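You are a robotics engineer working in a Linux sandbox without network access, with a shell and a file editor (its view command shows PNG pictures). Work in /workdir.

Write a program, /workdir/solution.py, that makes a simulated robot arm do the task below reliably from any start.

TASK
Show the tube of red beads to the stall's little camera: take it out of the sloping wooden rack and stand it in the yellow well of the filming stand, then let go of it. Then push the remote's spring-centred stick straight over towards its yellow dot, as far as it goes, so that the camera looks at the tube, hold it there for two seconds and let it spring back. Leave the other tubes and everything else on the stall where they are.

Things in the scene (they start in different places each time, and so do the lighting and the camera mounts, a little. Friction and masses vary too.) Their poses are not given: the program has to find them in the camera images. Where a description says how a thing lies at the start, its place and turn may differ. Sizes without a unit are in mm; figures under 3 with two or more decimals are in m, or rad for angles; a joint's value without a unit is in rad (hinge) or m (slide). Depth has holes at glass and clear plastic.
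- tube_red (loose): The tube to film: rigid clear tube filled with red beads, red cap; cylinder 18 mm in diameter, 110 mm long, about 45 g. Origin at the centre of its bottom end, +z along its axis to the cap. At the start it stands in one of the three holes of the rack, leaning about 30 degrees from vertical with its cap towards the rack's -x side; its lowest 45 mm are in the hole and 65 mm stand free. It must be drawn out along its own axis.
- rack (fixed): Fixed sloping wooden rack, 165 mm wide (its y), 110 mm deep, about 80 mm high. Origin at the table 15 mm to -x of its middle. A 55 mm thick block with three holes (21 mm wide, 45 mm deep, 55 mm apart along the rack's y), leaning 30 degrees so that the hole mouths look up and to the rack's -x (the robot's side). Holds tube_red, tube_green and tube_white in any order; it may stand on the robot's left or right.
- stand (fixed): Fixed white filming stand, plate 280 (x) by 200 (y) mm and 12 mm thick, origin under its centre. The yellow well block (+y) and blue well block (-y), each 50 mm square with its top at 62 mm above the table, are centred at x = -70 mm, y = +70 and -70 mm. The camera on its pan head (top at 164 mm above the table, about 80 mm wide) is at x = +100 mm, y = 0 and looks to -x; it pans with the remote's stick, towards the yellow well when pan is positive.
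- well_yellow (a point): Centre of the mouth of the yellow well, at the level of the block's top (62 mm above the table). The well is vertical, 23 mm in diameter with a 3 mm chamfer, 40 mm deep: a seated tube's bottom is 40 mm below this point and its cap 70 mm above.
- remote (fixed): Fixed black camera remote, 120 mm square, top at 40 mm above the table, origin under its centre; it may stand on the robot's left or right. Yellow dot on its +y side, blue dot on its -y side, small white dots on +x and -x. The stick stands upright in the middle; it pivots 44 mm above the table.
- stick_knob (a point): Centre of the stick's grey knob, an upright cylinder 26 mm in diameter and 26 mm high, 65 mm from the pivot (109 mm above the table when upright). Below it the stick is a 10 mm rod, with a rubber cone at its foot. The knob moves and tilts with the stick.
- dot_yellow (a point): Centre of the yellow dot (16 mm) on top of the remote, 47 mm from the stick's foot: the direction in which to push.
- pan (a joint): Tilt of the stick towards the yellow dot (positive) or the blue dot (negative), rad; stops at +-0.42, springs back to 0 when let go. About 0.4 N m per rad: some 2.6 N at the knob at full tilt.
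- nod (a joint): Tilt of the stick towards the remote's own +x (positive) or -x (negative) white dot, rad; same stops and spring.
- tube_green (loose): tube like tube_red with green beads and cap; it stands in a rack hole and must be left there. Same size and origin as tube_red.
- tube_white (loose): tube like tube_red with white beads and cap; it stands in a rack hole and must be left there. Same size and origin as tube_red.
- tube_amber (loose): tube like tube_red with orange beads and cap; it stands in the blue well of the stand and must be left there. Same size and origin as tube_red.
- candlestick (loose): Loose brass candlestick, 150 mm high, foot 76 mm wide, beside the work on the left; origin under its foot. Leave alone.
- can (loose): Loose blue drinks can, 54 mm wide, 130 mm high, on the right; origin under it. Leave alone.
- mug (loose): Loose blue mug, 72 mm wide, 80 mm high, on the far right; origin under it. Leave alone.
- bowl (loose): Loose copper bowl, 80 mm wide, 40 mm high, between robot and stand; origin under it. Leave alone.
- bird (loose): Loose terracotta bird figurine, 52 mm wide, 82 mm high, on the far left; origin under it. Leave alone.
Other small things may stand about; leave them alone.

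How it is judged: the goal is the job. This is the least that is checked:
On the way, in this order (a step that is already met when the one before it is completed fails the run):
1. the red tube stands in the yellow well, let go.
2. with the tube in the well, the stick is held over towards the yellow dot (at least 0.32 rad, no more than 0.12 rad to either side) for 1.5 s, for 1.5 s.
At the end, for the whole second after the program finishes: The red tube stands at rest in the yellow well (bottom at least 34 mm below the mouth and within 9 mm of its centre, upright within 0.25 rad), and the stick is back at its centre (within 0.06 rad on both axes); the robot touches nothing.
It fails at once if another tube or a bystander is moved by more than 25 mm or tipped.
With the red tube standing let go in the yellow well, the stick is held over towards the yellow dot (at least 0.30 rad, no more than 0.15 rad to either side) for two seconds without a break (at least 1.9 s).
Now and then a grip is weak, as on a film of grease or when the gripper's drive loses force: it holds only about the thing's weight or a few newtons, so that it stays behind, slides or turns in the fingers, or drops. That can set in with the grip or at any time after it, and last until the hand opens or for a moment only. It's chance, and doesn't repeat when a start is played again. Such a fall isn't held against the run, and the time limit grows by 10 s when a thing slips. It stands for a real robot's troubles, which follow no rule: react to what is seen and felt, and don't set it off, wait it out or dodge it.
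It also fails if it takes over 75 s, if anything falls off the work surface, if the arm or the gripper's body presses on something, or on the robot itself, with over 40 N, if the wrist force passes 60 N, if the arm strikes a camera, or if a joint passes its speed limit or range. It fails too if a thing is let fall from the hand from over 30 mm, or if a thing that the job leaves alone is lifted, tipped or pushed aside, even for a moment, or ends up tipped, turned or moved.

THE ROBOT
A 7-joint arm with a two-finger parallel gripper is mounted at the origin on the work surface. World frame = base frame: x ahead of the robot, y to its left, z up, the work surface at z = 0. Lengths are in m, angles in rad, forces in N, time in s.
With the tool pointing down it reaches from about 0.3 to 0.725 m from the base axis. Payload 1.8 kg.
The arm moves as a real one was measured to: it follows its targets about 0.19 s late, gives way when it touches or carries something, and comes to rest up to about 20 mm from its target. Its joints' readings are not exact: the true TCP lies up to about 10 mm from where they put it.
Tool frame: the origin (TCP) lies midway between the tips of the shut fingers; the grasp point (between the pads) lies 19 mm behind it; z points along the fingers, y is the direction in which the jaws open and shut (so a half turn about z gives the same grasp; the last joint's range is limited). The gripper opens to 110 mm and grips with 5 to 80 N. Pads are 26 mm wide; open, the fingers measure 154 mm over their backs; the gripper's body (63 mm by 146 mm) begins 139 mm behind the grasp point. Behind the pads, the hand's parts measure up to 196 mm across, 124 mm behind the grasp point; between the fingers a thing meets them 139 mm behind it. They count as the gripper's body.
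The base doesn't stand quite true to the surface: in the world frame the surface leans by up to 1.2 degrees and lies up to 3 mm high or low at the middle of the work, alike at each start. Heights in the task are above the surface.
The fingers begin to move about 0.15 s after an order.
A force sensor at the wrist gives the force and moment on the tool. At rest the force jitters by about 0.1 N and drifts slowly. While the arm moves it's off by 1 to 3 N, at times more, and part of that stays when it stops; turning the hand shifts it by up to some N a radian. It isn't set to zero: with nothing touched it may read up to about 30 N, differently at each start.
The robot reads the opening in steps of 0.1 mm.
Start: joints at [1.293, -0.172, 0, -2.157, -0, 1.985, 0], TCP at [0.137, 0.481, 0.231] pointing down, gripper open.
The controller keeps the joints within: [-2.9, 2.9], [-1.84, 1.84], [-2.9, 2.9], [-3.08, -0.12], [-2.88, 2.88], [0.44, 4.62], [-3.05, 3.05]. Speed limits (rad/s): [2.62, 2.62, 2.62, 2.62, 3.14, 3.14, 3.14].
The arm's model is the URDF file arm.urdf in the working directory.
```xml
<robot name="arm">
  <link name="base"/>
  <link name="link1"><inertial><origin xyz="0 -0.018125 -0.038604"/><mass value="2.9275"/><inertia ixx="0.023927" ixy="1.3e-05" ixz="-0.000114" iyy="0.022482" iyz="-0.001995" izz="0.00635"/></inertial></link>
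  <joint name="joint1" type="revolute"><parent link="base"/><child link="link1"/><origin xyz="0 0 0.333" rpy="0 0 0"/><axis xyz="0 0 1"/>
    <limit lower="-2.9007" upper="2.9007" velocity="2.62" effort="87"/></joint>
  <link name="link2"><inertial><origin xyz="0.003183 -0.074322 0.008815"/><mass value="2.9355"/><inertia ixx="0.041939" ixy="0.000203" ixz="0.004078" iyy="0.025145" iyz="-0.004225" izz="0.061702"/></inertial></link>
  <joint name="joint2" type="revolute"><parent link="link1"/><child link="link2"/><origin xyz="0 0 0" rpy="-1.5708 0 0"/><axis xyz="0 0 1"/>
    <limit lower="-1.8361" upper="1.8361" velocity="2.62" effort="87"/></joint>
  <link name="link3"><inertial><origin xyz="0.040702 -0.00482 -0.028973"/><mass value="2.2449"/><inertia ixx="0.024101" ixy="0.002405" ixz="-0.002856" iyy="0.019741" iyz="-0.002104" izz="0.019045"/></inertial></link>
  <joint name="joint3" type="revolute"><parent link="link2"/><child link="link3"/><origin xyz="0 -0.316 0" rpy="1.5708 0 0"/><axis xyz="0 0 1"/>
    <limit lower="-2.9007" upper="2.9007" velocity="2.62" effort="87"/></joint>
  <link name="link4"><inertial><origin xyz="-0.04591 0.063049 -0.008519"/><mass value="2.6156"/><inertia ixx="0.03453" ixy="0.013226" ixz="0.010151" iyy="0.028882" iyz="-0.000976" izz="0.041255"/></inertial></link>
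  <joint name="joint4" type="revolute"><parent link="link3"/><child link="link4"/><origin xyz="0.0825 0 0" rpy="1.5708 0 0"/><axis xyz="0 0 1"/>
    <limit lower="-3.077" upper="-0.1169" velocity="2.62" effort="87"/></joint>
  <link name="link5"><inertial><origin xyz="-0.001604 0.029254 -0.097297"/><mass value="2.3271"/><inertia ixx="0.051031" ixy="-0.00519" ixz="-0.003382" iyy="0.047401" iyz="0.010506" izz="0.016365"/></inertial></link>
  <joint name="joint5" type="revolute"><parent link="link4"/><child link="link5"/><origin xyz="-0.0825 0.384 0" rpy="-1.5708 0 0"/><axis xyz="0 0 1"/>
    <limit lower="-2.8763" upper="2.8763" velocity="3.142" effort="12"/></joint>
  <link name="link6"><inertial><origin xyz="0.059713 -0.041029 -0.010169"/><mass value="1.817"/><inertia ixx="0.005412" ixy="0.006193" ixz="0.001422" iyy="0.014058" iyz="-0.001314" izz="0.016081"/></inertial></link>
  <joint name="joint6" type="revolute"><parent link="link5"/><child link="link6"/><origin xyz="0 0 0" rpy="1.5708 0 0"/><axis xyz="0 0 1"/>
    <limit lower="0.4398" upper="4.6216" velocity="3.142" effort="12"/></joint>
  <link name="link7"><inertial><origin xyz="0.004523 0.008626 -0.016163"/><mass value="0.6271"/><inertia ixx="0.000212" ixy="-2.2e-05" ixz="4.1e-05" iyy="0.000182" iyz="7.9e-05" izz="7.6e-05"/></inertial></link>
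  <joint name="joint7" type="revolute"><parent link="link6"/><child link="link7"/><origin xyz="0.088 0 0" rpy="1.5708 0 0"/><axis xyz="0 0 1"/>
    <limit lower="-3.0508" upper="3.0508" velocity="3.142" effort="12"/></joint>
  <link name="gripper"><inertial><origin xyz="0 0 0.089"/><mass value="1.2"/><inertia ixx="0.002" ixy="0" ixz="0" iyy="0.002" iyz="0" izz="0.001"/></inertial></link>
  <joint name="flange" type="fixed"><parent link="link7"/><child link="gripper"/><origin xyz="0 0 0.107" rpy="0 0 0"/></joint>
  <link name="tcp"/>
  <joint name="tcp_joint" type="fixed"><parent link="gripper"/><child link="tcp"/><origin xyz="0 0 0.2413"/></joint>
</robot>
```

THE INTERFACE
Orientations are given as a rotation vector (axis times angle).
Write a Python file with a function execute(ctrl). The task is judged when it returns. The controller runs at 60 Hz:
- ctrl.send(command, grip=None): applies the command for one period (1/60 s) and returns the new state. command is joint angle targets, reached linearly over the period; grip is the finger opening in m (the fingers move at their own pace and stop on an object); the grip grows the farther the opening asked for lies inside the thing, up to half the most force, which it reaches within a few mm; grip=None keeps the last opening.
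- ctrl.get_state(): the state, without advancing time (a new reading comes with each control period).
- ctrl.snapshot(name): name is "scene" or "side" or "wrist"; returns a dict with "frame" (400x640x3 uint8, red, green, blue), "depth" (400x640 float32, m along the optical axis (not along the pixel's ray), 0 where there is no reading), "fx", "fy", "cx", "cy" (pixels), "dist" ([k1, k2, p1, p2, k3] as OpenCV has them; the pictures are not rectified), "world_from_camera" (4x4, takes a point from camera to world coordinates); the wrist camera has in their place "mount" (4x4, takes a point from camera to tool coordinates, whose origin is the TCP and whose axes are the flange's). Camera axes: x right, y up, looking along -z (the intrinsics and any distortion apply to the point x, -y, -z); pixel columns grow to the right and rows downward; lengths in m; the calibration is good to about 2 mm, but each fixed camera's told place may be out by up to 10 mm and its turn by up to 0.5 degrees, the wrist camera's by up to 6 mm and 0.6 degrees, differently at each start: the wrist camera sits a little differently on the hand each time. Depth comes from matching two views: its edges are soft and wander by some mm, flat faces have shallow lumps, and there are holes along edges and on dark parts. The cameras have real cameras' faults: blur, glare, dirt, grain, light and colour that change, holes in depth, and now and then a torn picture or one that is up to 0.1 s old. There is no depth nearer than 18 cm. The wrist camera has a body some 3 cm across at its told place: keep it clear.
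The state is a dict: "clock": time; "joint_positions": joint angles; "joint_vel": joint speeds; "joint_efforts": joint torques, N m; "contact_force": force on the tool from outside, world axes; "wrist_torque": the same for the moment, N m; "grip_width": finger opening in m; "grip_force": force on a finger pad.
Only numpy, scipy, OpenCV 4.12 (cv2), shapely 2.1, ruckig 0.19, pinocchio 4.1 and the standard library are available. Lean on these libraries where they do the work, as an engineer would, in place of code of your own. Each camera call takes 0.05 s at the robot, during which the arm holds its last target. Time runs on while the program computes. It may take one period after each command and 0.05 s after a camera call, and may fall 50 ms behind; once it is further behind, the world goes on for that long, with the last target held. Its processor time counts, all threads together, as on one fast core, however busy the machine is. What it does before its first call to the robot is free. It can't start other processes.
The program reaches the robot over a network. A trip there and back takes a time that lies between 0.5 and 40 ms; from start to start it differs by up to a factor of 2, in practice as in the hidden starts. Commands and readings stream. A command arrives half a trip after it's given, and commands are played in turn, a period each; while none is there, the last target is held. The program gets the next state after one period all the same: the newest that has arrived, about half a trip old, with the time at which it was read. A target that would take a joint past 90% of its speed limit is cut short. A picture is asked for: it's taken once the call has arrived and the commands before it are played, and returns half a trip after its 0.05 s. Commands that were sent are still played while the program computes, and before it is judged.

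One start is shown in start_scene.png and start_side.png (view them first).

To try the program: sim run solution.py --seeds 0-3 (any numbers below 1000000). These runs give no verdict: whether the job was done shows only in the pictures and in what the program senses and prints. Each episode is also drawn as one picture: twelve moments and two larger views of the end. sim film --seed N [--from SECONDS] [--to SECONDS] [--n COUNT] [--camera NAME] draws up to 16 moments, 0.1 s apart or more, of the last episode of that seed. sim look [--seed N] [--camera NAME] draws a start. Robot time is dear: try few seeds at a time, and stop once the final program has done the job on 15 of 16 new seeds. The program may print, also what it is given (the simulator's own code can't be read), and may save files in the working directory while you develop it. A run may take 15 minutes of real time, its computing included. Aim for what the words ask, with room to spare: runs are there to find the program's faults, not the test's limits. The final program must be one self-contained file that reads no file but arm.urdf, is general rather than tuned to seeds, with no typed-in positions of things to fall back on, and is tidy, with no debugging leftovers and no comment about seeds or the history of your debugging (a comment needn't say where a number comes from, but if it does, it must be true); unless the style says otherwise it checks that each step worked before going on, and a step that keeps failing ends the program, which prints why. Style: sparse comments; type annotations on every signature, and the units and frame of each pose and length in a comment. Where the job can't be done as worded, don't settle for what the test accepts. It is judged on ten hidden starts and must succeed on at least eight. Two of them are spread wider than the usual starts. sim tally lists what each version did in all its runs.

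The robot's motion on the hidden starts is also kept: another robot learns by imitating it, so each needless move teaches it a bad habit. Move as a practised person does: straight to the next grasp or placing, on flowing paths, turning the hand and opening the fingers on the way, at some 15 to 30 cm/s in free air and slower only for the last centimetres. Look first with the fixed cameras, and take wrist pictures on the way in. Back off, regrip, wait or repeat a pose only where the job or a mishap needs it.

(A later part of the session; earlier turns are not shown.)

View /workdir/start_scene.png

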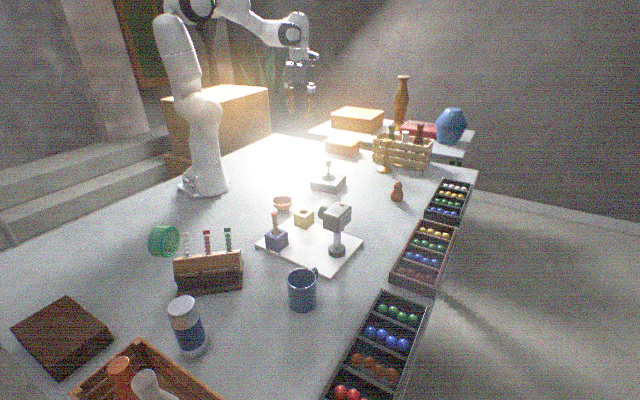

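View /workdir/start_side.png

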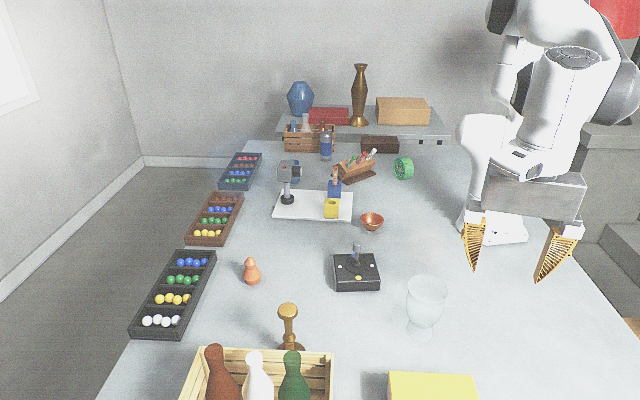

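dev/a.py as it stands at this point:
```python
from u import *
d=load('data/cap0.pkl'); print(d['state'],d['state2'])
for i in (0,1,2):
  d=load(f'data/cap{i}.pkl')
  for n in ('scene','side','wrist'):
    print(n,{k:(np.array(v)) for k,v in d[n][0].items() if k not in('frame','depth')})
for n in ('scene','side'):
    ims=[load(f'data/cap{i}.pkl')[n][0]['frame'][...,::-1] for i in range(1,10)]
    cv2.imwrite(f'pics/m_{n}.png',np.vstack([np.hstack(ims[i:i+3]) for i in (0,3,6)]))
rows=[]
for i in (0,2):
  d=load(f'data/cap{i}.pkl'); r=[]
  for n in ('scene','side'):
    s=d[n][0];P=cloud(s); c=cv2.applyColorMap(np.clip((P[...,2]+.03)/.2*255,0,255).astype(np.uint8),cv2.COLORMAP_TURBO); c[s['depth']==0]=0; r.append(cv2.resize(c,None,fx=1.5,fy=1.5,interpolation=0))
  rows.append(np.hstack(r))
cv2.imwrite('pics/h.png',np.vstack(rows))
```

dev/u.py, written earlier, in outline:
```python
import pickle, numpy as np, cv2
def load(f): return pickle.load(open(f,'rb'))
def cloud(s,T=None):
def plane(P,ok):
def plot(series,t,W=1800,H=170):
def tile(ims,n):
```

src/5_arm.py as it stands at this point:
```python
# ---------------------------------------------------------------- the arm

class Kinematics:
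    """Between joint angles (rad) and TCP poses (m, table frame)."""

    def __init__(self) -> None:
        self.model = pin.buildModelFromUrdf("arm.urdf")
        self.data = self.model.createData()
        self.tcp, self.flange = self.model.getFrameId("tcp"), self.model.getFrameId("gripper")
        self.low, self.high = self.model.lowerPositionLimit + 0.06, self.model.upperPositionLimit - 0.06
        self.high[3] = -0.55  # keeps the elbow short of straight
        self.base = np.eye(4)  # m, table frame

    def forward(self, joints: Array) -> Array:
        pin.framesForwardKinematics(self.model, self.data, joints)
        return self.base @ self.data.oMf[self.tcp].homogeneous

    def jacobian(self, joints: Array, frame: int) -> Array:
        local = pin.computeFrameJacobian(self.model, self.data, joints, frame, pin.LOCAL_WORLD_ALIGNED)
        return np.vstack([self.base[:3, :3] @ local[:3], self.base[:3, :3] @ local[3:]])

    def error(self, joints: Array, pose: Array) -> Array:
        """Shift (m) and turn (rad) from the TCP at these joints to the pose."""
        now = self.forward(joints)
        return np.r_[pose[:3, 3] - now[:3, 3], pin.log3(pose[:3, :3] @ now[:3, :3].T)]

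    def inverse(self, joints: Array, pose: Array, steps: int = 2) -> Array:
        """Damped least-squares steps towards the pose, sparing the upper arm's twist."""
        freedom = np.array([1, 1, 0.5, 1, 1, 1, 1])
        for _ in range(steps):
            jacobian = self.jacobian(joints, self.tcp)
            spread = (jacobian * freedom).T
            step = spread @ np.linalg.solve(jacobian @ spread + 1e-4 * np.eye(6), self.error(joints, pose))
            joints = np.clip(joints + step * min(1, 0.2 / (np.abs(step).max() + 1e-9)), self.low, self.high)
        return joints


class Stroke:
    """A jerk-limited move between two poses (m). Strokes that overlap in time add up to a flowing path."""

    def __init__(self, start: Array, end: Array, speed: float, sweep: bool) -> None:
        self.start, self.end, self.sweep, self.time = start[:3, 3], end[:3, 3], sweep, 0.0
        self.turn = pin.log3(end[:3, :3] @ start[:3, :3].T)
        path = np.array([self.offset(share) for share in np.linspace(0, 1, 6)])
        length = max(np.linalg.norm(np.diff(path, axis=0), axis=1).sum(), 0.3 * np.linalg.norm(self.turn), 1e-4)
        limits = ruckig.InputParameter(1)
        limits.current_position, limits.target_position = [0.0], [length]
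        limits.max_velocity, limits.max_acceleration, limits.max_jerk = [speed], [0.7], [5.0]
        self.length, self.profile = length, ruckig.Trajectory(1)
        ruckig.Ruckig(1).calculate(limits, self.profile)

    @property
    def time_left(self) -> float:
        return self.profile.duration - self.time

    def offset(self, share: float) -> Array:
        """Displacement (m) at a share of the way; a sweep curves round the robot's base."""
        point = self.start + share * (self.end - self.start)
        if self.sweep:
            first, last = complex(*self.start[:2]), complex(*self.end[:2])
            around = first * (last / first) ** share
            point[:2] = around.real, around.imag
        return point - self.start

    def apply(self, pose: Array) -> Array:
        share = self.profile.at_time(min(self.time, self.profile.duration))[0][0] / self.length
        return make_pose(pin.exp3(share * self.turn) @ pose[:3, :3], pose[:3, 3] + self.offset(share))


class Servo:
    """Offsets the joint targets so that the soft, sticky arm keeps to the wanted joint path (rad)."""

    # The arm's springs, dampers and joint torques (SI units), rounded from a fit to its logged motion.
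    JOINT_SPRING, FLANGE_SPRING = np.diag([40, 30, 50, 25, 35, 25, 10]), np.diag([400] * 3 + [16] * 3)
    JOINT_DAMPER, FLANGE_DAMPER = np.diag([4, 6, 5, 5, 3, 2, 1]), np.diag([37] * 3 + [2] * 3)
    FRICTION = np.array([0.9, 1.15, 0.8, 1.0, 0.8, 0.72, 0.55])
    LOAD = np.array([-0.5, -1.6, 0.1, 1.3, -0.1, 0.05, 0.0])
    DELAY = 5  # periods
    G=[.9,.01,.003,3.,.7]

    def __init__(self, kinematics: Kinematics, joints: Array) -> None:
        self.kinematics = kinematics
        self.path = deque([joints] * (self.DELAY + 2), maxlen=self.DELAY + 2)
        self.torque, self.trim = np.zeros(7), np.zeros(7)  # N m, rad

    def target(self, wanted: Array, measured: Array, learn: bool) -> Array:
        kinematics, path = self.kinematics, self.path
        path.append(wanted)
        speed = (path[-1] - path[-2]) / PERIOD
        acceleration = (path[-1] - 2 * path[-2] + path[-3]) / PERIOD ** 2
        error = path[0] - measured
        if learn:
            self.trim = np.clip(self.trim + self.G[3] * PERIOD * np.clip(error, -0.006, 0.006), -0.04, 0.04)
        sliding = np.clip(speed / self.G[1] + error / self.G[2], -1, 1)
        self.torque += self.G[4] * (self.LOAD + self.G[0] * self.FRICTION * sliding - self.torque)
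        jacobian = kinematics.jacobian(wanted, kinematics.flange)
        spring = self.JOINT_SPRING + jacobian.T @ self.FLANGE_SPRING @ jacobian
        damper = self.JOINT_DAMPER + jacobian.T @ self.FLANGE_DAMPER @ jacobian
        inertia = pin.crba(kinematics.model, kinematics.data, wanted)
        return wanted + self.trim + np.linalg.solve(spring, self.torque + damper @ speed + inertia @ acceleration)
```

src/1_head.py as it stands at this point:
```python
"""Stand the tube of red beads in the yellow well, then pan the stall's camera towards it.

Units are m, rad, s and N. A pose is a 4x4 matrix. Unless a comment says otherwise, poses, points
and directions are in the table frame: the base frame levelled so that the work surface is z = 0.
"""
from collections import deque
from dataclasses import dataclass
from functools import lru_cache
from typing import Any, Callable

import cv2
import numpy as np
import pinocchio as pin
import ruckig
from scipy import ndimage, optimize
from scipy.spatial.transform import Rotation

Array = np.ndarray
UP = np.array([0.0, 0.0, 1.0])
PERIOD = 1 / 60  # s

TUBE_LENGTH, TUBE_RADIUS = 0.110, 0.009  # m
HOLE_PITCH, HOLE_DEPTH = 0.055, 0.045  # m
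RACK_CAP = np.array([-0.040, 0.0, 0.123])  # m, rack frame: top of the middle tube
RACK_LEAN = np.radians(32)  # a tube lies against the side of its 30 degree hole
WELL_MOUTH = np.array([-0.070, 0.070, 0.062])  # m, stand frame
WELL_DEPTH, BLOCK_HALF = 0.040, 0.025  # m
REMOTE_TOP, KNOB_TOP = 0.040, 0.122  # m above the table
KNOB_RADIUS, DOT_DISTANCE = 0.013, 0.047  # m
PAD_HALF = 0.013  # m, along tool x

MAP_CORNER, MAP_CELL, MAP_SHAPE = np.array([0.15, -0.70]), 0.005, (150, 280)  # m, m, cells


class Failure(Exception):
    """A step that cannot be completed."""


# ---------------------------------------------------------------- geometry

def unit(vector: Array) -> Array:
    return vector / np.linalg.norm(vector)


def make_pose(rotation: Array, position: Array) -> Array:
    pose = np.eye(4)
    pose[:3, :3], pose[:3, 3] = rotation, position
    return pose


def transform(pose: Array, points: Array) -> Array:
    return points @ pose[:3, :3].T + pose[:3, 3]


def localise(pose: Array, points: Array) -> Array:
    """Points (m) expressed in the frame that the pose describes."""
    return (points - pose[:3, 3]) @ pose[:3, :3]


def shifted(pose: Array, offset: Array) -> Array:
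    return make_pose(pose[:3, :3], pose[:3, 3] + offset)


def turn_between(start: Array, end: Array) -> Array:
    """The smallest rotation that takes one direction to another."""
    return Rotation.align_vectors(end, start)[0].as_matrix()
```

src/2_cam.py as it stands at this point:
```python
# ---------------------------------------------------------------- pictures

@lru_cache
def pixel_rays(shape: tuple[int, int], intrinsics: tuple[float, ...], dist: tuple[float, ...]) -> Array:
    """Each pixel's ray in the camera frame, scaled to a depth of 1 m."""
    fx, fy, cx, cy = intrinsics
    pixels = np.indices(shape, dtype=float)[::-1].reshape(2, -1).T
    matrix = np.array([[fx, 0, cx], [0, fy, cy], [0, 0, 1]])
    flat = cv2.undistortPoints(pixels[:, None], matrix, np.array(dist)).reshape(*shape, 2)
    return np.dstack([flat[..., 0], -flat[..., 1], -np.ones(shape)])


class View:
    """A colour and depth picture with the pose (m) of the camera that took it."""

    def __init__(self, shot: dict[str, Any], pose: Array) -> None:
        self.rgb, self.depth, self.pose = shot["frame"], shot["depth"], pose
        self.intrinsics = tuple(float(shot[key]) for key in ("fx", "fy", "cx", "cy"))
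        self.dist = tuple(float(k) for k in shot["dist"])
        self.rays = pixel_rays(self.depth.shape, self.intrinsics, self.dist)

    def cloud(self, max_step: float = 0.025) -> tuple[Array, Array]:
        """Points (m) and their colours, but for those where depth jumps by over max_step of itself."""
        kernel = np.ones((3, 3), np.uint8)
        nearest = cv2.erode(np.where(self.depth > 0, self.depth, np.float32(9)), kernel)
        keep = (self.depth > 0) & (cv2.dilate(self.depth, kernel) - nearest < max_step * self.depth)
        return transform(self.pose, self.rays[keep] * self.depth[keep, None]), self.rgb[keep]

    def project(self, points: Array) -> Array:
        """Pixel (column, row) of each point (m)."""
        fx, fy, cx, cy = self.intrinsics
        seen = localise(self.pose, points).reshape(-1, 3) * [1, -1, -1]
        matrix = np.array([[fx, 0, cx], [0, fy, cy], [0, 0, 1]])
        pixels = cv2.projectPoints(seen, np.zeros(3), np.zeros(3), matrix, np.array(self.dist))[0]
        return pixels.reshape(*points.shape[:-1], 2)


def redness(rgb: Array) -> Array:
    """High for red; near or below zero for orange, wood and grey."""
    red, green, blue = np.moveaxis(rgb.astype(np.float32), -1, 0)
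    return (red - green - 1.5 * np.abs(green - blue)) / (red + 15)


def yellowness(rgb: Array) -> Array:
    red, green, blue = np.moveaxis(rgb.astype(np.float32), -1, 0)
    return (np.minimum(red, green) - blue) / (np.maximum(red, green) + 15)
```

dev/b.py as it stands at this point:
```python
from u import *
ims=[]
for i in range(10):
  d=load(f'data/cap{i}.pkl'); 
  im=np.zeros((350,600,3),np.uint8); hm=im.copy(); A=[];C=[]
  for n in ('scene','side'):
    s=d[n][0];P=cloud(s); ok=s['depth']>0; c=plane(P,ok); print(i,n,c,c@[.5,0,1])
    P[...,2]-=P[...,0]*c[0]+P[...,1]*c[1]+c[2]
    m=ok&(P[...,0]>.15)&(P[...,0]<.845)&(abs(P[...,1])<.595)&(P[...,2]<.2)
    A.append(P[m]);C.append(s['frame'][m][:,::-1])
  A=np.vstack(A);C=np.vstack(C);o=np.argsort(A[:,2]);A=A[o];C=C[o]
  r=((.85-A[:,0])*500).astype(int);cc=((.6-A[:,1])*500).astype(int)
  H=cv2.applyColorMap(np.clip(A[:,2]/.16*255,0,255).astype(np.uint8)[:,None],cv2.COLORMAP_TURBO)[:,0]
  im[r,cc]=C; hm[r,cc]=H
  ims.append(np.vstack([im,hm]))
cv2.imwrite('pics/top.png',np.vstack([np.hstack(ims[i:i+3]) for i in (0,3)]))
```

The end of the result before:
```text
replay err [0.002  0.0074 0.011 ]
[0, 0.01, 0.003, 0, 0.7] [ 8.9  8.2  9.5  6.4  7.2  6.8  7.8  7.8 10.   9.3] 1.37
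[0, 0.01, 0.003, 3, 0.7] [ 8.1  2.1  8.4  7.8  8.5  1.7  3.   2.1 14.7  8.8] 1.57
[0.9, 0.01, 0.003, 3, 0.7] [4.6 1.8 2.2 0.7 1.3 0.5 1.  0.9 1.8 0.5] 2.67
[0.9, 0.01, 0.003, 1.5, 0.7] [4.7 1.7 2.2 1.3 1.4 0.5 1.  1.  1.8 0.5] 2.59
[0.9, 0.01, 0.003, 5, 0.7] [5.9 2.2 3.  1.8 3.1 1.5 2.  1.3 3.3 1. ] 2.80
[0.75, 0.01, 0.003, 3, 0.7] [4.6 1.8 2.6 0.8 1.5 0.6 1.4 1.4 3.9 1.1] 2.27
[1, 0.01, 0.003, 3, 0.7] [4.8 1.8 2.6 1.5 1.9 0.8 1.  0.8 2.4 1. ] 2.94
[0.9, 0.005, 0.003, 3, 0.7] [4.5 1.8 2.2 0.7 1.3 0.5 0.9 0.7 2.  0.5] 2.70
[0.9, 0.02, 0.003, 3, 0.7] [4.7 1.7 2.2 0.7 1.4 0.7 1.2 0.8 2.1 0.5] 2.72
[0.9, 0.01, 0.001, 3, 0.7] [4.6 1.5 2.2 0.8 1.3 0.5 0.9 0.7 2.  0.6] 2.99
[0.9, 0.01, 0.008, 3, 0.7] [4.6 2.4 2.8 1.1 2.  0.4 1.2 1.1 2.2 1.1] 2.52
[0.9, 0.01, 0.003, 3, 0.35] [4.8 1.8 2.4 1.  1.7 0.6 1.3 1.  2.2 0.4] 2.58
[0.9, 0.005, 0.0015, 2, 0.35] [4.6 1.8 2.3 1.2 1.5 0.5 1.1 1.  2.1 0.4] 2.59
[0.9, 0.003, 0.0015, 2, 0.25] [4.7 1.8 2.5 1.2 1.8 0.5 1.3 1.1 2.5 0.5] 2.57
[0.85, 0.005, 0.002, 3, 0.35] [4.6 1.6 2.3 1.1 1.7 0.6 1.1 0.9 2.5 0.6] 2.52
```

```bash
cd /workdir; python3 - <<'E'
s=open('src/5_arm.py').read()
s=s[:s.index('class Servo')]
s=s.replace('''        return joints


class Stroke''','''        return joints

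    def follow(self, joints: Array, poses: list[Array], margin: float) -> Array | None:
        """The joints after sweeping through the poses; None if one is within margin (rad) of a limit."""
        for pose in poses:
            start = self.forward(joints)
            stroke = Stroke(start, pose, FAST, True)
            for share in np.linspace(0, 1, 2 + int(stroke.length / 0.05))[1:]:
                joints = self.inverse(joints, stroke.apply(start, share), 3)
            joints = self.inverse(joints, pose)
            room = np.minimum(joints - self.low, self.high - joints).min()
            if room < margin or np.abs(self.error(joints, pose)).max() > 0.002:
                return None
        return joints


class Stroke''')
s=s.replace('''    def apply(self, pose: Array) -> Array:
        share = self.profile.at_time(min(self.time, self.profile.duration))[0][0] / self.length
''','''    def apply(self, pose: Array, share: float) -> Array:
''').replace('''    def offset(self''','''    @property
    def progress(self) -> float:
        return self.profile.at_time(min(self.time, self.profile.duration))[0][0] / self.length

    def offset(self''')
s+='''class Servo:
    """Offsets the joint targets so that the soft, sticky arm keeps to the wanted joint path (rad)."""

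    # The arm's springs, dampers and joint torques (SI units), close to a fit to its logged motion.
    JOINT_SPRING, FLANGE_SPRING = np.diag([40, 30, 50, 25, 35, 25, 10]), np.diag([400] * 3 + [16] * 3)
    JOINT_DAMPER, FLANGE_DAMPER = np.diag([4, 6, 5, 5, 3, 2, 1]), np.diag([37] * 3 + [2] * 3)
    FRICTION = np.array([0.9, 1.15, 0.8, 1.0, 0.8, 0.72, 0.55])
    LOAD = np.array([-0.5, -1.6, 0.1, 1.3, -0.1, 0.05, 0.0])
    DELAY = 5  # periods

    def __init__(self, kinematics: Kinematics, joints: Array) -> None:
        self.kinematics = kinematics
        self.path = deque([joints] * (self.DELAY + 2), maxlen=self.DELAY + 2)
        self.speed, self.torque, self.trim = np.zeros(7), np.zeros(7), np.zeros(7)  # rad/s, N m, rad

    def target(self, wanted: Array, measured: Array, missed_periods: int, learn: bool) -> Array:
        kinematics, path = self.kinematics, self.path
        speed = (wanted - path[-1]) / PERIOD
        acceleration, self.speed = np.clip((speed - self.speed) / PERIOD, -4, 4), speed
        path.extend([path[-1]] * missed_periods + [wanted])
        error = path[0] - measured
        if learn:
            self.trim = np.clip(self.trim + 2.5 * PERIOD * np.clip(error, -0.006, 0.006), -0.04, 0.04)
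        sliding = np.clip(speed / 0.005 + error / 0.002, -1, 1)
        self.torque += 0.4 * (self.LOAD + 0.9 * self.FRICTION * sliding - self.torque)
        jacobian = kinematics.jacobian(wanted, kinematics.flange)
        spring = self.JOINT_SPRING + jacobian.T @ self.FLANGE_SPRING @ jacobian
        damper = self.JOINT_DAMPER + jacobian.T @ self.FLANGE_DAMPER @ jacobian
        inertia = pin.crba(kinematics.model, kinematics.data, wanted)
        return wanted + self.trim + np.linalg.solve(spring, self.torque + damper @ speed + inertia @ acceleration)


class Arm:
    """Plays strokes on the robot and reads its sensors. All poses are the TCP's (m, table frame)."""

    def __init__(self, ctrl: Any, kinematics: Kinematics, mount: Array) -> None:
        self.ctrl, self.kinematics = ctrl, kinematics
        self.mount = mount  # m, the wrist camera's pose in the tool frame
        self.state = ctrl.get_state()
        self.wanted = np.array(self.state["joint_positions"])
        self.servo = Servo(kinematics, self.wanted)
        self.command, self.sent_at = self.wanted, self.state["clock"]
        self.anchor = self.goal = self.pose  # before and after the strokes under way
        self.strokes: list[Stroke] = []
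        self.pace = 1.0  # share of real time at which the strokes are played
        self.opening: float | None = None  # m
        self.carrying = False
        self.forces = deque([self.state["contact_force"]], maxlen=20)

    @property
    def pose(self) -> Array:
        return self.kinematics.forward(np.array(self.state["joint_positions"]))

    def force(self, periods: int = 5) -> Array:
        """Recent mean of the force on the tool (N, base axes), with the sensor's offset."""
        return np.mean(list(self.forces)[-periods:], axis=0)

    def send(self) -> None:
        self.sent_at = self.state["clock"]
        self.state = self.ctrl.send(self.command, self.opening)
        self.forces.append(self.state["contact_force"])
        if self.carrying and self.state["grip_width"] < 1.4 * TUBE_RADIUS:
            self.carrying = False
            raise Failure("the tube slipped out of the fingers")

    def step(self, learn: bool = True, braking: bool = False) -> None:
        hurried = np.abs(self.servo.speed).max() > 1.4
        self.pace = float(np.clip(self.pace + (-0.1 if braking else -0.04 if hurried else 0.02), 0, 1))
        for stroke in self.strokes:
            stroke.time += self.pace * PERIOD
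        while self.strokes and self.strokes[0].time_left <= 0:
            self.anchor = self.strokes.pop(0).apply(self.anchor, 1)
        pose = self.anchor
        for stroke in self.strokes:
            pose = stroke.apply(pose, stroke.progress)
        self.wanted = self.kinematics.inverse(self.wanted, pose)
        missed = max(round((self.state["clock"] - self.sent_at) / PERIOD) - 1, 0)
        target = self.servo.target(self.wanted, self.state["joint_positions"], missed, learn)
        self.command = np.clip(target, self.kinematics.low - 0.03, self.kinematics.high + 0.03)
        self.send()

    def move(self, pose: Array, speed: float, sweep: bool = False) -> Stroke:
        """Start a stroke to the pose, on top of those under way."""
        self.strokes.append(Stroke(self.goal, pose, speed, sweep))
        self.goal = pose
        return self.strokes[-1]

    def play(self, stroke: Stroke, overlap: float = 0.0) -> None:
        """Go on until the stroke has only overlap (s) left."""
        while stroke.time_left > overlap:
            self.step()

    def wait(self, seconds: float) -> None:
        for _ in range(round(seconds / PERIOD)):
            self.step()

    def stop(self) -> None:
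        while self.strokes and self.pace > 0:
            self.step(learn=False, braking=True)
        self.strokes, self.pace = [], 1.0
        self.anchor = self.goal = self.kinematics.forward(self.wanted)

    def feel(self, against: Array, limit: float) -> bool:
        """Finish the strokes, or stop and return True once the force along against rises by limit (N)."""
        zero, settling = self.force(20), Servo.DELAY + 1
        while settling:
            self.step(learn=np.linalg.norm(self.force() - zero) < limit)
            settling -= not self.strokes
            if (self.force() - zero) @ against > limit:
                self.stop()
                return True
        return False

    def grip(self, opening: float) -> float:
        """Hold still while the fingers move to an opening (m); returns the one they reach."""
        self.opening, widths = opening, deque(maxlen=4)
        for period in range(90):
            self.send()
            widths.append(self.state["grip_width"])
            if abs(widths[-1] - opening) < 0.004 or (period > 20 and np.ptp(widths) < 0.00015):
                break
        return widths[-1]

    def look(self) -> View:
        before, shot = self.state, self.ctrl.snapshot("wrist")
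        after = self.state = self.ctrl.get_state()
        share = np.clip(1 - 0.05 / max(after["clock"] - before["clock"], PERIOD), 0, 1)
        joints = (1 - share) * np.array(before["joint_positions"]) + share * np.array(after["joint_positions"])
        return View(shot, self.kinematics.forward(joints) @ self.mount)


'''
open('src/5_arm.py','w').write(s)

s=open('src/1_head.py').read()
s=s.replace('''
MAP_CORNER''','''GRASP_POINT = np.array([0.0, 0.0, -0.019])  # m, tool frame

FAST, MEDIUM, SLOW = 0.27, 0.15, 0.07  # m/s
NARROW = 0.035  # m: an opening at which the fingers fit between the tubes

MAP_CORNER''',1)
open('src/1_head.py','w').write(s)

s=open('src/2_cam.py').read()
s=s.replace('''        pixels = cv2.projectPoints(seen, np.zeros(3), np.zeros(3), matrix, np.array(self.dist))[0]
        return pixels.reshape(*points.shape[:-1], 2)
''','@@')
s=s[:s.index('    def project')]+'''    def rectify(self, plane: Array, half: int) -> tuple[Array, Array]:
        """Colour and height (m along the plane's z, or NaN) seen through each cell of a 1 mm grid.

        The grid lies in the x-y plane of a pose (m), half cells to each side: rows y, columns x.
        """
        fx, fy, cx, cy = self.intrinsics
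        seen = np.diag([1, -1, -1]) @ (np.linalg.inv(self.pose) @ plane)[:3, [0, 1, 3]]
        grid = np.array([[1000.0, 0, half], [0, 1000.0, half], [0, 0, 1]])
        maps = cv2.initUndistortRectifyMap(np.array([[fx, 0, cx], [0, fy, cy], [0, 0, 1]]), np.array(self.dist),
                                           np.linalg.inv(seen), grid, (2 * half + 1,) * 2, cv2.CV_32FC1)
        depth = cv2.remap(self.depth, *maps, cv2.INTER_NEAREST)
        points = transform(self.pose, cv2.remap(self.rays, *maps, cv2.INTER_NEAREST) * depth[..., None])
        heights = np.where(depth > 0, localise(plane, points)[..., 2], np.nan)
        return cv2.remap(self.rgb, *maps, cv2.INTER_LINEAR), heights
'''+s[s.index('@@')+2:]
open('src/2_cam.py','w').write(s)

s=open('src/3_survey.py').read()
s+='''def facing_dot(remote: Array, points: Array, colours: Array) -> Array:
    """The remote's pose (m), turned by quarters so that the yellow dot lies on its +y side."""
    def yellow(pose: Array) -> float:
        near = np.linalg.norm(localise(pose, points[top]) - [0, DOT_DISTANCE, REMOTE_TOP], axis=1) < 0.025
        return np.clip(tint[near] - np.median(tint) - 0.1, 0, None) @ colours[top][near, 1]

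    top = np.linalg.norm(points - remote[:3, 3] - REMOTE_TOP * UP, axis=1) < 0.07
    tint = yellowness(colours[top])
    return max((remote @ make_pose(pin.exp3(k * np.pi / 2 * UP), np.zeros(3)) for k in range(4)), key=yellow)


def fixed_view(ctrl: Any, name: str) -> tuple[View, Array]:
    """A fixed camera's picture, levelled on the surface it sees, and that surface's pose (m, base frame)."""
    shot = ctrl.snapshot(name)
    view = View(shot, np.array(shot["world_from_camera"]))
    surface = fit_surface(view.cloud()[0])
    view.pose = np.linalg.inv(surface) @ view.pose
    return view, surface


@dataclass
class Stall:
    """What the fixed cameras saw at the start; poses and heights in m."""
    base: Array
    rack: Array
    stand: Array
    remote: Array
    slot: int
    heights: Array
    views: list[View]


def survey(ctrl: Any) -> Stall:
    for _ in range(4):
        views, surfaces = zip(*(fixed_view(ctrl, name) for name in ("scene", "side")))
        points, colours = (np.vstack(parts) for parts in zip(*(view.cloud() for view in views)))
        heights = height_map(points)
        bands = height_bands(heights)
        (rack, stand, remote), scores = zip(match_shape(bands, rack_height, 1.2),
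                                            match_shape(bands, stand_height, 0.9),
                                            match_shape(bands, remote_height, 0.6))
        if min(scores) > 0.36:
            surface = np.mean(surfaces, axis=0)
            base = np.linalg.inv(make_pose(turn_between(UP, surface[:3, 2]), surface[:3, 3]))
            return Stall(base, rack, stand, facing_dot(remote, points, colours),
                         red_slot(rack, points, colours), heights, list(views))
    raise Failure("the fixed cameras do not show the rack, the stand and the remote")


'''
open('src/3_survey.py','w').write(s)
E
cat > src/4_wrist.py <<'E'
# ---------------------------------------------------------------- close looks with the wrist camera

@dataclass
class Tube:
    top: Array  # m, centre of the cap's end
    axis: Array  # unit vector from the bottom to the cap

    def point(self, below_top: float) -> Array:
        return self.top - below_top * self.axis


def calibrate_mount(ctrl: Any) -> Array:
    """The wrist camera's pose (m, tool frame), shifted so that the open pads are seen where they are."""
    half_opening = ctrl.get_state()["grip_width"] / 2
    for _ in range(4):
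        shot = ctrl.snapshot("wrist")
        mount = np.array(shot["mount"])
        points, offsets = View(shot, mount).cloud(0.05)[0], []
        for side in (-1, 1):
            finger = points[np.all(np.abs(points - [0, side * half_opening, -0.02]) < [0.03, 0.015, 0.035], axis=1)]
            if len(finger) > 200:
                pad = finger[side * finger[:, 1] < np.percentile(side * finger[:, 1], 10) + 0.002]
                offsets.append([np.percentile(pad[:, 0], [2, 98]).mean(),
                                np.median(pad[:, 1]) - side * half_opening,
                                np.percentile(pad[:, 2], 97) + 0.005])
        if len(offsets) == 2 and np.all(np.ptp(offsets, axis=0) < [0.003, 0.002, 0.006]):
            return shifted(mount, -np.mean(offsets, axis=0))
    raise Failure("the wrist camera does not show the finger pads")


def find_face(view: View, guess: Array, inside: Callable[[Array, Array], Array], size: float,
              name: str) -> tuple[Array, Array]:
    """Centre (m) and colour of a raised flat face that lies about in the x-y plane of a pose (m).

    inside tells which points (m from the centre) belong to the face; none is beyond size (m) in x or y.
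    """
    rim = round(size * 1000) + 5  # cells
    half = rim + 22
    heights = view.rectify(guess, half - 8)[1]
    near = heights[np.abs(heights) < 0.022]
    if len(near) < 60:
        raise Failure(f"the wrist camera does not show {name}")
    counts, edges = np.histogram(near, 44, (-0.022, 0.022))
    level = edges[ndimage.gaussian_filter1d(counts.astype(float), 1).argmax()]
    plane = shifted(guess, np.median(near[np.abs(near - level) < 0.004]) * guess[:3, 2])
    colours, heights = view.rectify(plane, half)
    flat = np.abs(heights) < 0.003
    y, x = np.mgrid[-rim:rim + 1, -rim:rim + 1] / 1000
    face = inside(x, y)
    template = 2 * face - ndimage.binary_dilation(face, iterations=5)
    score = cv2.matchTemplate(flat.astype(np.float32) - (heights < -0.004), template.astype(np.float32), cv2.TM_CCORR)
    if score.max() < 0.3 * face.sum():
        raise Failure(f"the wrist camera does not show the outline of {name}")
    row, column = np.argwhere(score > 0.96 * score.max()).mean(axis=0)
    patch = colours[round(row):, round(column):][:2 * rim + 1, :2 * rim + 1]
    centre = np.array([column + rim - half, row + rim - half, 0]) / 1000
    return transform(plane, centre), np.median(patch[face], axis=0)


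def find_disc(view: View, centre: Array, normal: Array, radius: float, name: str) -> tuple[Array, Array]:
    """Centre (m) and colour of a disc of a radius (m) that is expected near a centre (m)."""
    guess = make_pose(turn_between(UP, normal), centre)
    return find_face(view, guess, lambda x, y: np.hypot(x, y) <= radius, radius, name)


def find_racked_tube(view: View, rack: Array) -> Tube:
    """The red tube in a rack whose pose (m) is roughly known."""
    lean = np.array([-np.sin(RACK_LEAN), 0, np.cos(RACK_LEAN)])
    caps = []
    for slot in (-1, 0, 1):
        with suppress(Failure):
            expected = transform(rack, RACK_CAP + [0, slot * HOLE_PITCH, 0])
            caps.append(find_disc(view, expected, rack[:3, :3] @ lean, TUBE_RADIUS, "a cap"))
    red = [centre for centre, colour in caps if redness(colour) > 0.2]
    if len(red) != 1:
        raise Failure("the wrist camera does not show the red cap in the rack")
    across = unit((caps[-1][0] - caps[0][0]) * [1, 1, 0]) if len(caps) == 3 else rack[:3, 1]
    return Tube(red[0], np.column_stack([np.cross(across, UP), across, UP]) @ lean)


def find_well(view: View, mouth: Array) -> Array:
    """Pose (m) of the yellow well's mouth, from a guess at it."""
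    def block(x: Array, y: Array) -> Array:
        return (np.maximum(np.abs(x), np.abs(y)) <= BLOCK_HALF) & (np.hypot(x, y) > 0.013)

    return make_pose(mouth[:3, :3], find_face(view, mouth, block, BLOCK_HALF, "the yellow well")[0])


def find_stick(view: View, knob: Array) -> tuple[Array, Array]:
    """The top of the upright knob (m), from a guess at it, and the direction to the yellow dot."""
    knob = find_disc(view, knob, UP, KNOB_RADIUS, "the stick's knob")[0]
    colours = view.rectify(make_pose(np.eye(3), knob - (KNOB_TOP - REMOTE_TOP) * UP), 60)[0]
    y, x = np.mgrid[-60:61, -60:61] / 1000
    tint = cv2.GaussianBlur(yellowness(colours) * colours[..., 1], (0, 0), 3)
    ring = np.abs(np.hypot(x, y) - DOT_DISTANCE) < 0.012
    tint = (tint - np.median(tint[ring])) * ring
    dot = tint > 0.6 * tint.max()
    if tint.max() < 8 or np.hypot(x[dot].std(), y[dot].std()) > 0.009:
        raise Failure("the wrist camera does not show the yellow dot")
    return knob, unit(np.array([x[dot].mean(), y[dot].mean(), 0]))


E
sed -i 's/^from dataclasses/from contextlib import suppress\nfrom dataclasses/' src/1_head.py
cat > src/6_job.py <<'E'
# ---------------------------------------------------------------- the job

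def grasp_pose(tube: Tube, skew: float, below_top: float) -> Array:
    """TCP pose (m) with level jaws round the tube, below_top (m) from its cap's end.

    The fingers are steeper than the tube by skew (rad), so the wrist camera sees its bottom.
    """
    jaws = unit(np.cross(UP, tube.axis))
    fingers = pin.exp3(-skew * jaws) @ -tube.axis
    rotation = np.column_stack([np.cross(jaws, fingers), jaws, fingers])
    return make_pose(rotation, tube.point(below_top) - rotation @ GRASP_POINT)


def seating_pose(held: Tube, rotation: Array, mouth: Array) -> Array:
    """TCP pose (m), turned little from rotation, that seats the held tube (tool frame) under a mouth's pose."""
    rotation = turn_between(rotation @ held.axis, UP) @ rotation
    return make_pose(rotation, mouth[:3, 3] - WELL_DEPTH * UP - rotation @ held.point(TUBE_LENGTH))


def pushing_pose(knob: Array, direction: Array, side: int) -> Array:
    """TCP pose (m) behind the knob's top (m), the back of the finger on one side facing the direction."""
    jaws = side * direction
    return make_pose(np.column_stack([np.cross(jaws, -UP), jaws, -UP]), knob - 0.036 * direction - 0.026 * UP)


class Job:
    def __init__(self, ctrl: Any) -> None:
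        kinematics = Kinematics()
        self.stall = survey(ctrl)
        kinematics.base = self.stall.base
        self.arm = Arm(ctrl, kinematics, calibrate_mount(ctrl))
        self.mouth = make_pose(self.stall.stand[:3, :3], transform(self.stall.stand, WELL_MOUTH))  # m
        self.held = Tube(GRASP_POINT, -UP)  # tool frame

    def travel(self, pose: Array, floor: float) -> Stroke:
        """Start a sweep to a pose (m), arching as needed to cross the stall with the TCP above floor (m)."""
        arm = self.arm
        distance = np.linalg.norm(pose[:2, 3] - arm.goal[:2, 3])
        if distance < 0.06:
            return arm.move(pose, MEDIUM)
        rise, drop = (max(floor - end[2, 3], 0) for end in (arm.goal, pose))
        if rise > 0:
            arm.play(arm.move(shifted(arm.goal, rise * UP), MEDIUM), 0.5)
        stroke = arm.move(shifted(pose, drop * UP), FAST, sweep=True)
        if drop > 0:
            arm.play(stroke, 0.55)
            arm.move(pose, MEDIUM)
        return stroke

    def close_in(self, goal: Array, out: Array, gate: float, floor: float, aim: Callable[[View], Array]) -> Array:
        """Travel and come in against out, to gate (m) short of a goal pose (m) that aim corrects on the way."""
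        arm = self.arm
        stroke = self.travel(shifted(goal, (gate + 0.065) * out), floor)
        arm.play(stroke, 0.35)
        inward = arm.move(shifted(goal, gate * out), SLOW)
        arm.play(stroke)
        trouble = Failure("the wrist pictures do not agree")
        sightings = 0
        for _ in range(7):
            try:
                seen = aim(arm.look())
            except Failure as failure:
                trouble = failure
                print('DBG',failure)
                arm.wait(0.1)
                continue
            change, goal, sightings = np.linalg.norm(np.cross(seen[:3, 3] - goal[:3, 3], out)), seen, sightings + 1
            print('DBG t %.2f'%arm.state['clock'],'change',np.round((goal[:3,3]+gate*out-arm.goal[:3,3])*1e3,1),'dist',round((arm.pose[:3,3]-goal[:3,3])@out*1e3))
            correction = arm.move(shifted(goal, gate * out), MEDIUM)
            if sightings > 1 and change < 0.004:
                arm.play(inward, 0.23)
                return goal
            arm.play(correction)
            arm.wait(0.05)
        raise trouble

    def take_from_rack(self) -> Array:
        arm, rack = self.arm, self.stall.rack
        tube = Tube(transform(rack, RACK_CAP + [0, self.stall.slot * HOLE_PITCH, 0]),
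                    rack[:3, :3] @ [-np.sin(RACK_LEAN), 0, np.cos(RACK_LEAN)])
        skew = np.radians(12)

        def aim(view: View) -> Array:
            nonlocal tube
            tube = find_racked_tube(view, rack)
            return grasp_pose(tube, skew, 0.017)

        arm.opening = NARROW
        goal = self.close_in(grasp_pose(tube, skew, 0.017), tube.axis, 0.055, 0.19, aim)
        arm.move(goal, SLOW)
        if arm.feel(tube.axis, 6):
            raise Failure("the fingers met something on the way to the tube")
        print('DBG err',np.round(arm.kinematics.error(arm.state['joint_positions'],goal)*1e3,1))
        w=arm.grip(0.008); print('DBG width',w,arm.state['grip_force'])
        arm.carrying = True
        self.held = Tube(localise(arm.pose, tube.top) * [1, 0, 1], unit(tube.axis @ arm.pose[:3, :3] * [1, 0, 1]))
        print('DBG',self.held)
        arm.play(arm.move(shifted(goal, (HOLE_DEPTH + 0.075) * tube.axis), 0.12), 0.45)
        return goal[:3,:3]

    def seat(self, rotation: Array) -> None:
        arm = self.arm

        def aim(view: View) -> Array:
            self.mouth = find_well(view, self.mouth)
            return seating_pose(self.held, rotation, self.mouth)

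        goal = self.close_in(seating_pose(self.held, rotation, self.mouth), UP, WELL_DEPTH + 0.015, 0.235, aim)
        arm.move(goal, 0.05)
        print('DBG touch',arm.feel(UP, 5),np.round(arm.kinematics.error(arm.state['joint_positions'],goal)*1e3,1))
        arm.carrying = False
        arm.grip(NARROW)
        arm.play(arm.move(shifted(arm.goal, 0.095 * UP), MEDIUM), 0.25)
        view = arm.look()
        with suppress(Failure):
            mouth = find_well(view, self.mouth)
            print('DBG cap',find_disc(view, mouth[:3,3]+.07*UP,UP,TUBE_RADIUS,'cap')[0]-mouth[:3,3])

    def push_stick(self) -> None:
        arm, remote = self.arm, self.stall.remote
        knob, direction = remote[:3, 3] + KNOB_TOP * UP, remote[:3, 1]
        side = 1 if arm.goal[:3, 1] @ direction > 0 else -1

        def aim(view: View) -> Array:
            nonlocal knob, direction
            knob, direction = find_stick(view, knob)
            print('DBG dir',direction,remote[:3,1])
            return pushing_pose(knob, direction, side)

        arm.opening = 0.0
        goal = self.close_in(pushing_pose(knob, direction, side), UP, 0.05, 0.19, aim)
        arm.play(arm.move(goal, SLOW), 0.15)
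        arm.move(shifted(goal, 0.075 * direction), 0.04)
        print('DBG touch',arm.feel(-direction, 6))
        for _ in range(130):
            arm.send()
        print('DBG travel',localise(goal,arm.pose[:3,3]))
        arm.look(); arm.ctrl.snapshot('scene'); arm.ctrl.snapshot('side')
        arm.play(arm.move(goal, 0.1), 0.3)
        arm.play(arm.move(shifted(goal, 0.07 * UP), MEDIUM))
        arm.look()


def execute(ctrl: Any) -> None:
    cv2.setNumThreads(1)
    job = Job(ctrl)
    job.seat(job.take_from_rack())
    job.push_stick()
E
cat > dev/t3.py <<'E'
from u import *
import time,glob
exec(''.join(open(f).read() for f in sorted(glob.glob('src/*.py'))))
class C:
    def __init__(s,d,i=0): s.d=d;s.i=i
    def snapshot(s,n): return s.d[n][s.i]
    def get_state(s): return s.d['state']
for i in range(10):
    d=load(f'data/cap{i}.pkl'); print([np.round((calibrate_mount(C(d,j))-d['wrist'][0]['mount'])[:3,3]*1e3,1) for j in (0,1)],survey(C(d)).remote[:2,1])
for i in (0,1):
    c=C(load(f'data/cap{i}.pkl')); st=survey(c); m=calibrate_mount(c); k=Kinematics();k.base=st.base
    V=[View(s[1],k.forward(s[2]['joint_positions'])@m) for s in load(f'data/ex{i}.pkl')['shots'][2:]]
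    t=time.time()
    for j in (1,2,3): T=find_racked_tube(V[j],st.rack); print(localise(st.rack,T.top),T.axis@st.rack[:3,:3])
    mo=make_pose(st.stand[:3,:3],transform(st.stand,WELL_MOUTH))
    for j in range(5,11): print(localise(mo,find_well(V[j],mo)[:3,3]))
    for j in (12,13):
        try: print(find_stick(V[j],st.remote[:3,3]+KNOB_TOP*UP),st.remote[:3,3],st.remote[:3,1])
        except Failure as e: print(e)
    print(time.time()-t)
E
OMP_NUM_THREADS=1 python3 dev/t3.py
```

```text
Traceback (most recent call last):
  File "/workdir/dev/t3.py", line 9, in <module>
    d=load(f'data/cap{i}.pkl'); print([np.round((calibrate_mount(C(d,j))-d['wrist'][0]['mount'])[:3,3]*1e3,1) for j in (0,1)],survey(C(d)).remote[:2,1])
                                                 ~~~~~~~~~~~~~~~^^^^^^^^
  File "<string>", line 287, in calibrate_mount
Failure: the wrist camera does not show the finger pads
```

```bash
cd /workdir; cat > dev/t4.py <<'E'
from u import *
import time,glob
exec(''.join(open(f).read() for f in sorted(glob.glob('src/*.py'))))
for i in range(10):
  for shot in load(f'data/cap{i}.pkl')['wrist']:
    points=View(shot,np.array(shot['mount'])).cloud(0.05)[0];h=.0553;o=[]
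    for side in (-1,1):
        finger = points[np.all(np.abs(points - [0, side * h, -0.02]) < [0.03, 0.015, 0.035], axis=1)]
        pad = finger[side * finger[:, 1] < np.percentile(side * finger[:, 1], 10) + 0.002]
        x=np.percentile(pad[:, 0], [2, 98]).mean(); mid=pad[abs(pad[:,0]-x)<.009]
        o+=[len(finger)/1e3,x,np.median(pad[:, 1]) - side * h,np.percentile(pad[:, 2], 97),np.percentile(mid[:, 2], 97)]
    print(i,np.round(np.array(o)*1e3,1))
E
python3 dev/t4.py
```

```text
0 [1508.    -2.6    2.5  -14.   -13.7 2099.    -3.9    1.7   -6.4   -6.8]
0 [1476.    -2.5    2.4  -13.6  -13.7 2122.    -4.1    1.8   -6.    -6.1]
1 [1349.    -1.7   -3.2  -12.   -12.9 2030.    -3.    -3.8   -8.    -7.7]
1 [1407.    -1.5   -3.1  -11.9  -12.4 1968.    -2.8   -3.9   -7.3   -7. ]
2 [1591.    -3.4    2.   -10.   -11.2 2080.    -5.2    1.6   -4.8   -4.8]
2 [1654.    -3.2    2.   -10.   -10.2 2075.    -5.4    1.6   -4.2   -4. ]
3 [1482.     0.9    1.   -12.5  -13.  1855.    -1.     0.5   -6.3   -6.1]
3 [1442.     0.6    0.9  -13.5  -14.4 1937.    -0.9    0.6   -6.8   -6.6]
4 [1645.     1.8    1.    -7.    -7.2 2234.     0.3    0.7    0.9    1.1]
4 [1646.     1.7    0.9   -6.4   -6.8 2240.     0.4    0.8    0.7    0.5]
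5 [1508.     5.5    2.4   -8.1   -8.2 1934.     2.9    2.    -2.9   -2.8]
5 [1542.     5.4    2.7   -8.6   -9.2 1812.     3.     1.8   -2.4   -2. ]
6 [1435.     0.3    2.5  -14.8  -15.4 1952.    -1.2    2.4   -8.8   -8.6]
6 [1413.     0.5    2.6  -14.8  -14.9 1979.    -1.1    2.4   -8.7   -8.8]
7 [1437.    -0.3   -0.6  -11.8  -11.9 2044.    -0.9   -1.2   -6.9   -7. ]
7 [1396.    -0.2   -0.7  -11.2  -11.5 2054.    -1.    -1.1   -7.    -6.9]
8 [1542.    -0.8   -0.9   -9.7  -10.1 2042.    -2.9   -1.1   -5.7   -6.2]
8 [1507.    -0.4   -0.8  -11.1  -11.3 2018.    -3.    -1.4   -6.2   -6.4]
9 [1551.     1.4    3.4  -12.5  -12.9 2004.    -0.4    3.2   -6.1   -5.6]
9 [1610.     1.     3.5  -11.3  -13.2 1990.    -0.5    3.2   -6.3   -6.1]
```

```bash
cd /workdir; sed -i 's/cloud(0.05)/cloud(np.inf)/' src/4_wrist.py dev/t4.py; sed -i 's/cloud(np.inf)/cloud(max_step=10)/' src/4_wrist.py dev/t4.py; python3 dev/t4.py; OMP_NUM_THREADS=1 python3 dev/t3.py
```

```text
0 [1688.    -4.6    2.5   -9.3   -9.2 2137.    -3.9    1.7   -6.4   -6.8]
0 [1647.    -4.1    2.3   -8.6   -7.9 2158.    -4.1    1.8   -6.    -6.1]
1 [1530.    -3.3   -3.2   -7.4   -7.3 2088.    -3.    -3.8   -7.8   -7.7]
1 [1582.    -3.    -3.1   -8.1   -9.  2069.    -2.8   -3.9   -7.1   -7. ]
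2 [1763.    -5.1    1.9   -3.8   -5.2 2135.    -5.2    1.6   -4.6   -4.8]
2 [1834.    -5.1    2.    -4.1   -5.1 2130.    -5.4    1.6   -4.    -4. ]
3 [1651.    -0.7    0.9   -8.2   -9.  1896.    -1.     0.6   -6.3   -6.1]
3 [1617.    -0.8    0.9   -8.4   -8.6 1975.    -0.8    0.6   -6.6   -6.6]
4 [1807.     0.5    1.    -3.4   -3.6 2274.     0.3    0.7    1.     1.1]
4 [1807.     0.2    0.9   -0.7   -0.8 2287.     0.4    0.8    0.7    0.5]
5 [1685.     3.7    2.3   -2.2   -1.8 1972.     2.9    2.    -2.8   -2.8]
5 [1726.     3.8    2.7   -2.8   -2.4 1850.     3.     1.8   -2.2   -2. ]
6 [1622.    -1.7    2.5   -7.7   -9.6 1994.    -1.2    2.4   -8.8   -8.6]
6 [1601.    -1.7    2.6   -9.5   -9.6 2029.    -1.1    2.4   -8.7   -8.8]
7 [1625.    -2.2   -0.7   -7.3   -7.8 2110.    -0.9   -1.2   -6.9   -7. ]
7 [1605.    -2.1   -0.7   -6.3   -7.6 2116.    -1.    -1.1   -7.    -6.9]
8 [1699.    -2.1   -0.9   -6.2   -7.4 2109.    -2.9   -1.1   -5.7   -6.2]
8 [1679.    -2.    -0.8   -7.6   -7.1 2088.    -3.    -1.4   -6.2   -6.4]
9 [1727.    -0.4    3.3   -7.2   -7.  2038.    -0.4    3.2   -5.9   -5.6]
9 [1770.    -0.7    3.4   -6.5   -6.6 2037.    -0.5    3.2   -6.2   -6.1]
[array([ 4.2, -2.1,  2.9]), array([ 4.1, -2.1,  2.3])] [-0.2955  0.9553]
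[array([3.2, 3.5, 2.6]), array([2.9, 3.5, 2.6])] [0.1593 0.9872]
[array([ 5.1, -1.7, -0.8]), array([ 5.2, -1.8, -1. ])] [0.5646 0.8253]
[array([ 0.9, -0.7,  2.3]), array([ 0.8, -0.8,  2.5])] [ 0.9428 -0.3335]
[array([-0.4, -0.9, -3.8]), array([-0.3, -0.9, -5. ])] [0.3709 0.9287]
[array([-3.3, -2.2, -2.5]), array([-3.4, -2.3, -2.5])] [0.4969 0.8678]
[array([ 1.4, -2.4,  3.3]), array([ 1.4, -2.5,  4.1])] [0.2182 0.9759]
[array([1.6, 0.9, 2.1]), array([1.5, 0.9, 1.7])] [-0.3709  0.9287]
[array([2.5, 1. , 0.9]), array([2.5, 1.1, 1.9])] [0.1395 0.9902]
[array([ 0.4, -3.3,  1.6]), array([ 0.6, -3.3,  1.3])] [-0.4969  0.8678]
[-0.0363  0.0613  0.1233] [-0.5293  0.026   0.848 ]
[-0.0362  0.0615  0.1236] [-0.5292  0.0283  0.848 ]
[-0.037   0.0607  0.1233] [-0.5294  0.0238  0.848 ]
[ 0.0068 -0.0035  0.0001]
[ 0.0067 -0.003   0.0002]
[ 0.0063 -0.0025  0.0003]
[ 0.0065 -0.003   0.0001]
[ 0.0064 -0.0027  0.0002]
[ 0.0065 -0.003   0.0001]
(array([ 0.4595, -0.41  ,  0.1248]), array([-0.268 ,  0.9634,  0.    ])) [ 0.46  -0.405  0.   ] [-0.2955  0.9553  0.    ]
(array([ 0.4605, -0.4095,  0.1249]), array([-0.2799,  0.96  ,  0.    ])) [ 0.46  -0.405  0.   ] [-0.2955  0.9553  0.    ]
0.03675103187561035
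[-0.0482 -0.0032  0.1301] [-0.5299  0.0015  0.848 ]
[-0.0477 -0.002   0.1303] [-0.5299  0.0046  0.848 ]
[-0.0471 -0.0018  0.1305] [-0.5299  0.0051  0.848 ]
[0.0055 0.001  0.0065]
[0.005  0.0005 0.0065]
[0.005  0.0007 0.0065]
[0.005  0.0007 0.0065]
[0.0051 0.0009 0.0064]
[0.0054 0.0008 0.0064]
(array([0.44  , 0.399 , 0.1297]), array([0.1363, 0.9907, 0.    ])) [0.435 0.395 0.   ] [0.1593 0.9872 0.    ]
(array([0.4387, 0.3993, 0.1295]), array([0.1477, 0.989 , 0.    ])) [0.435 0.395 0.   ] [0.1593 0.9872 0.    ]
0.03155827522277832
```

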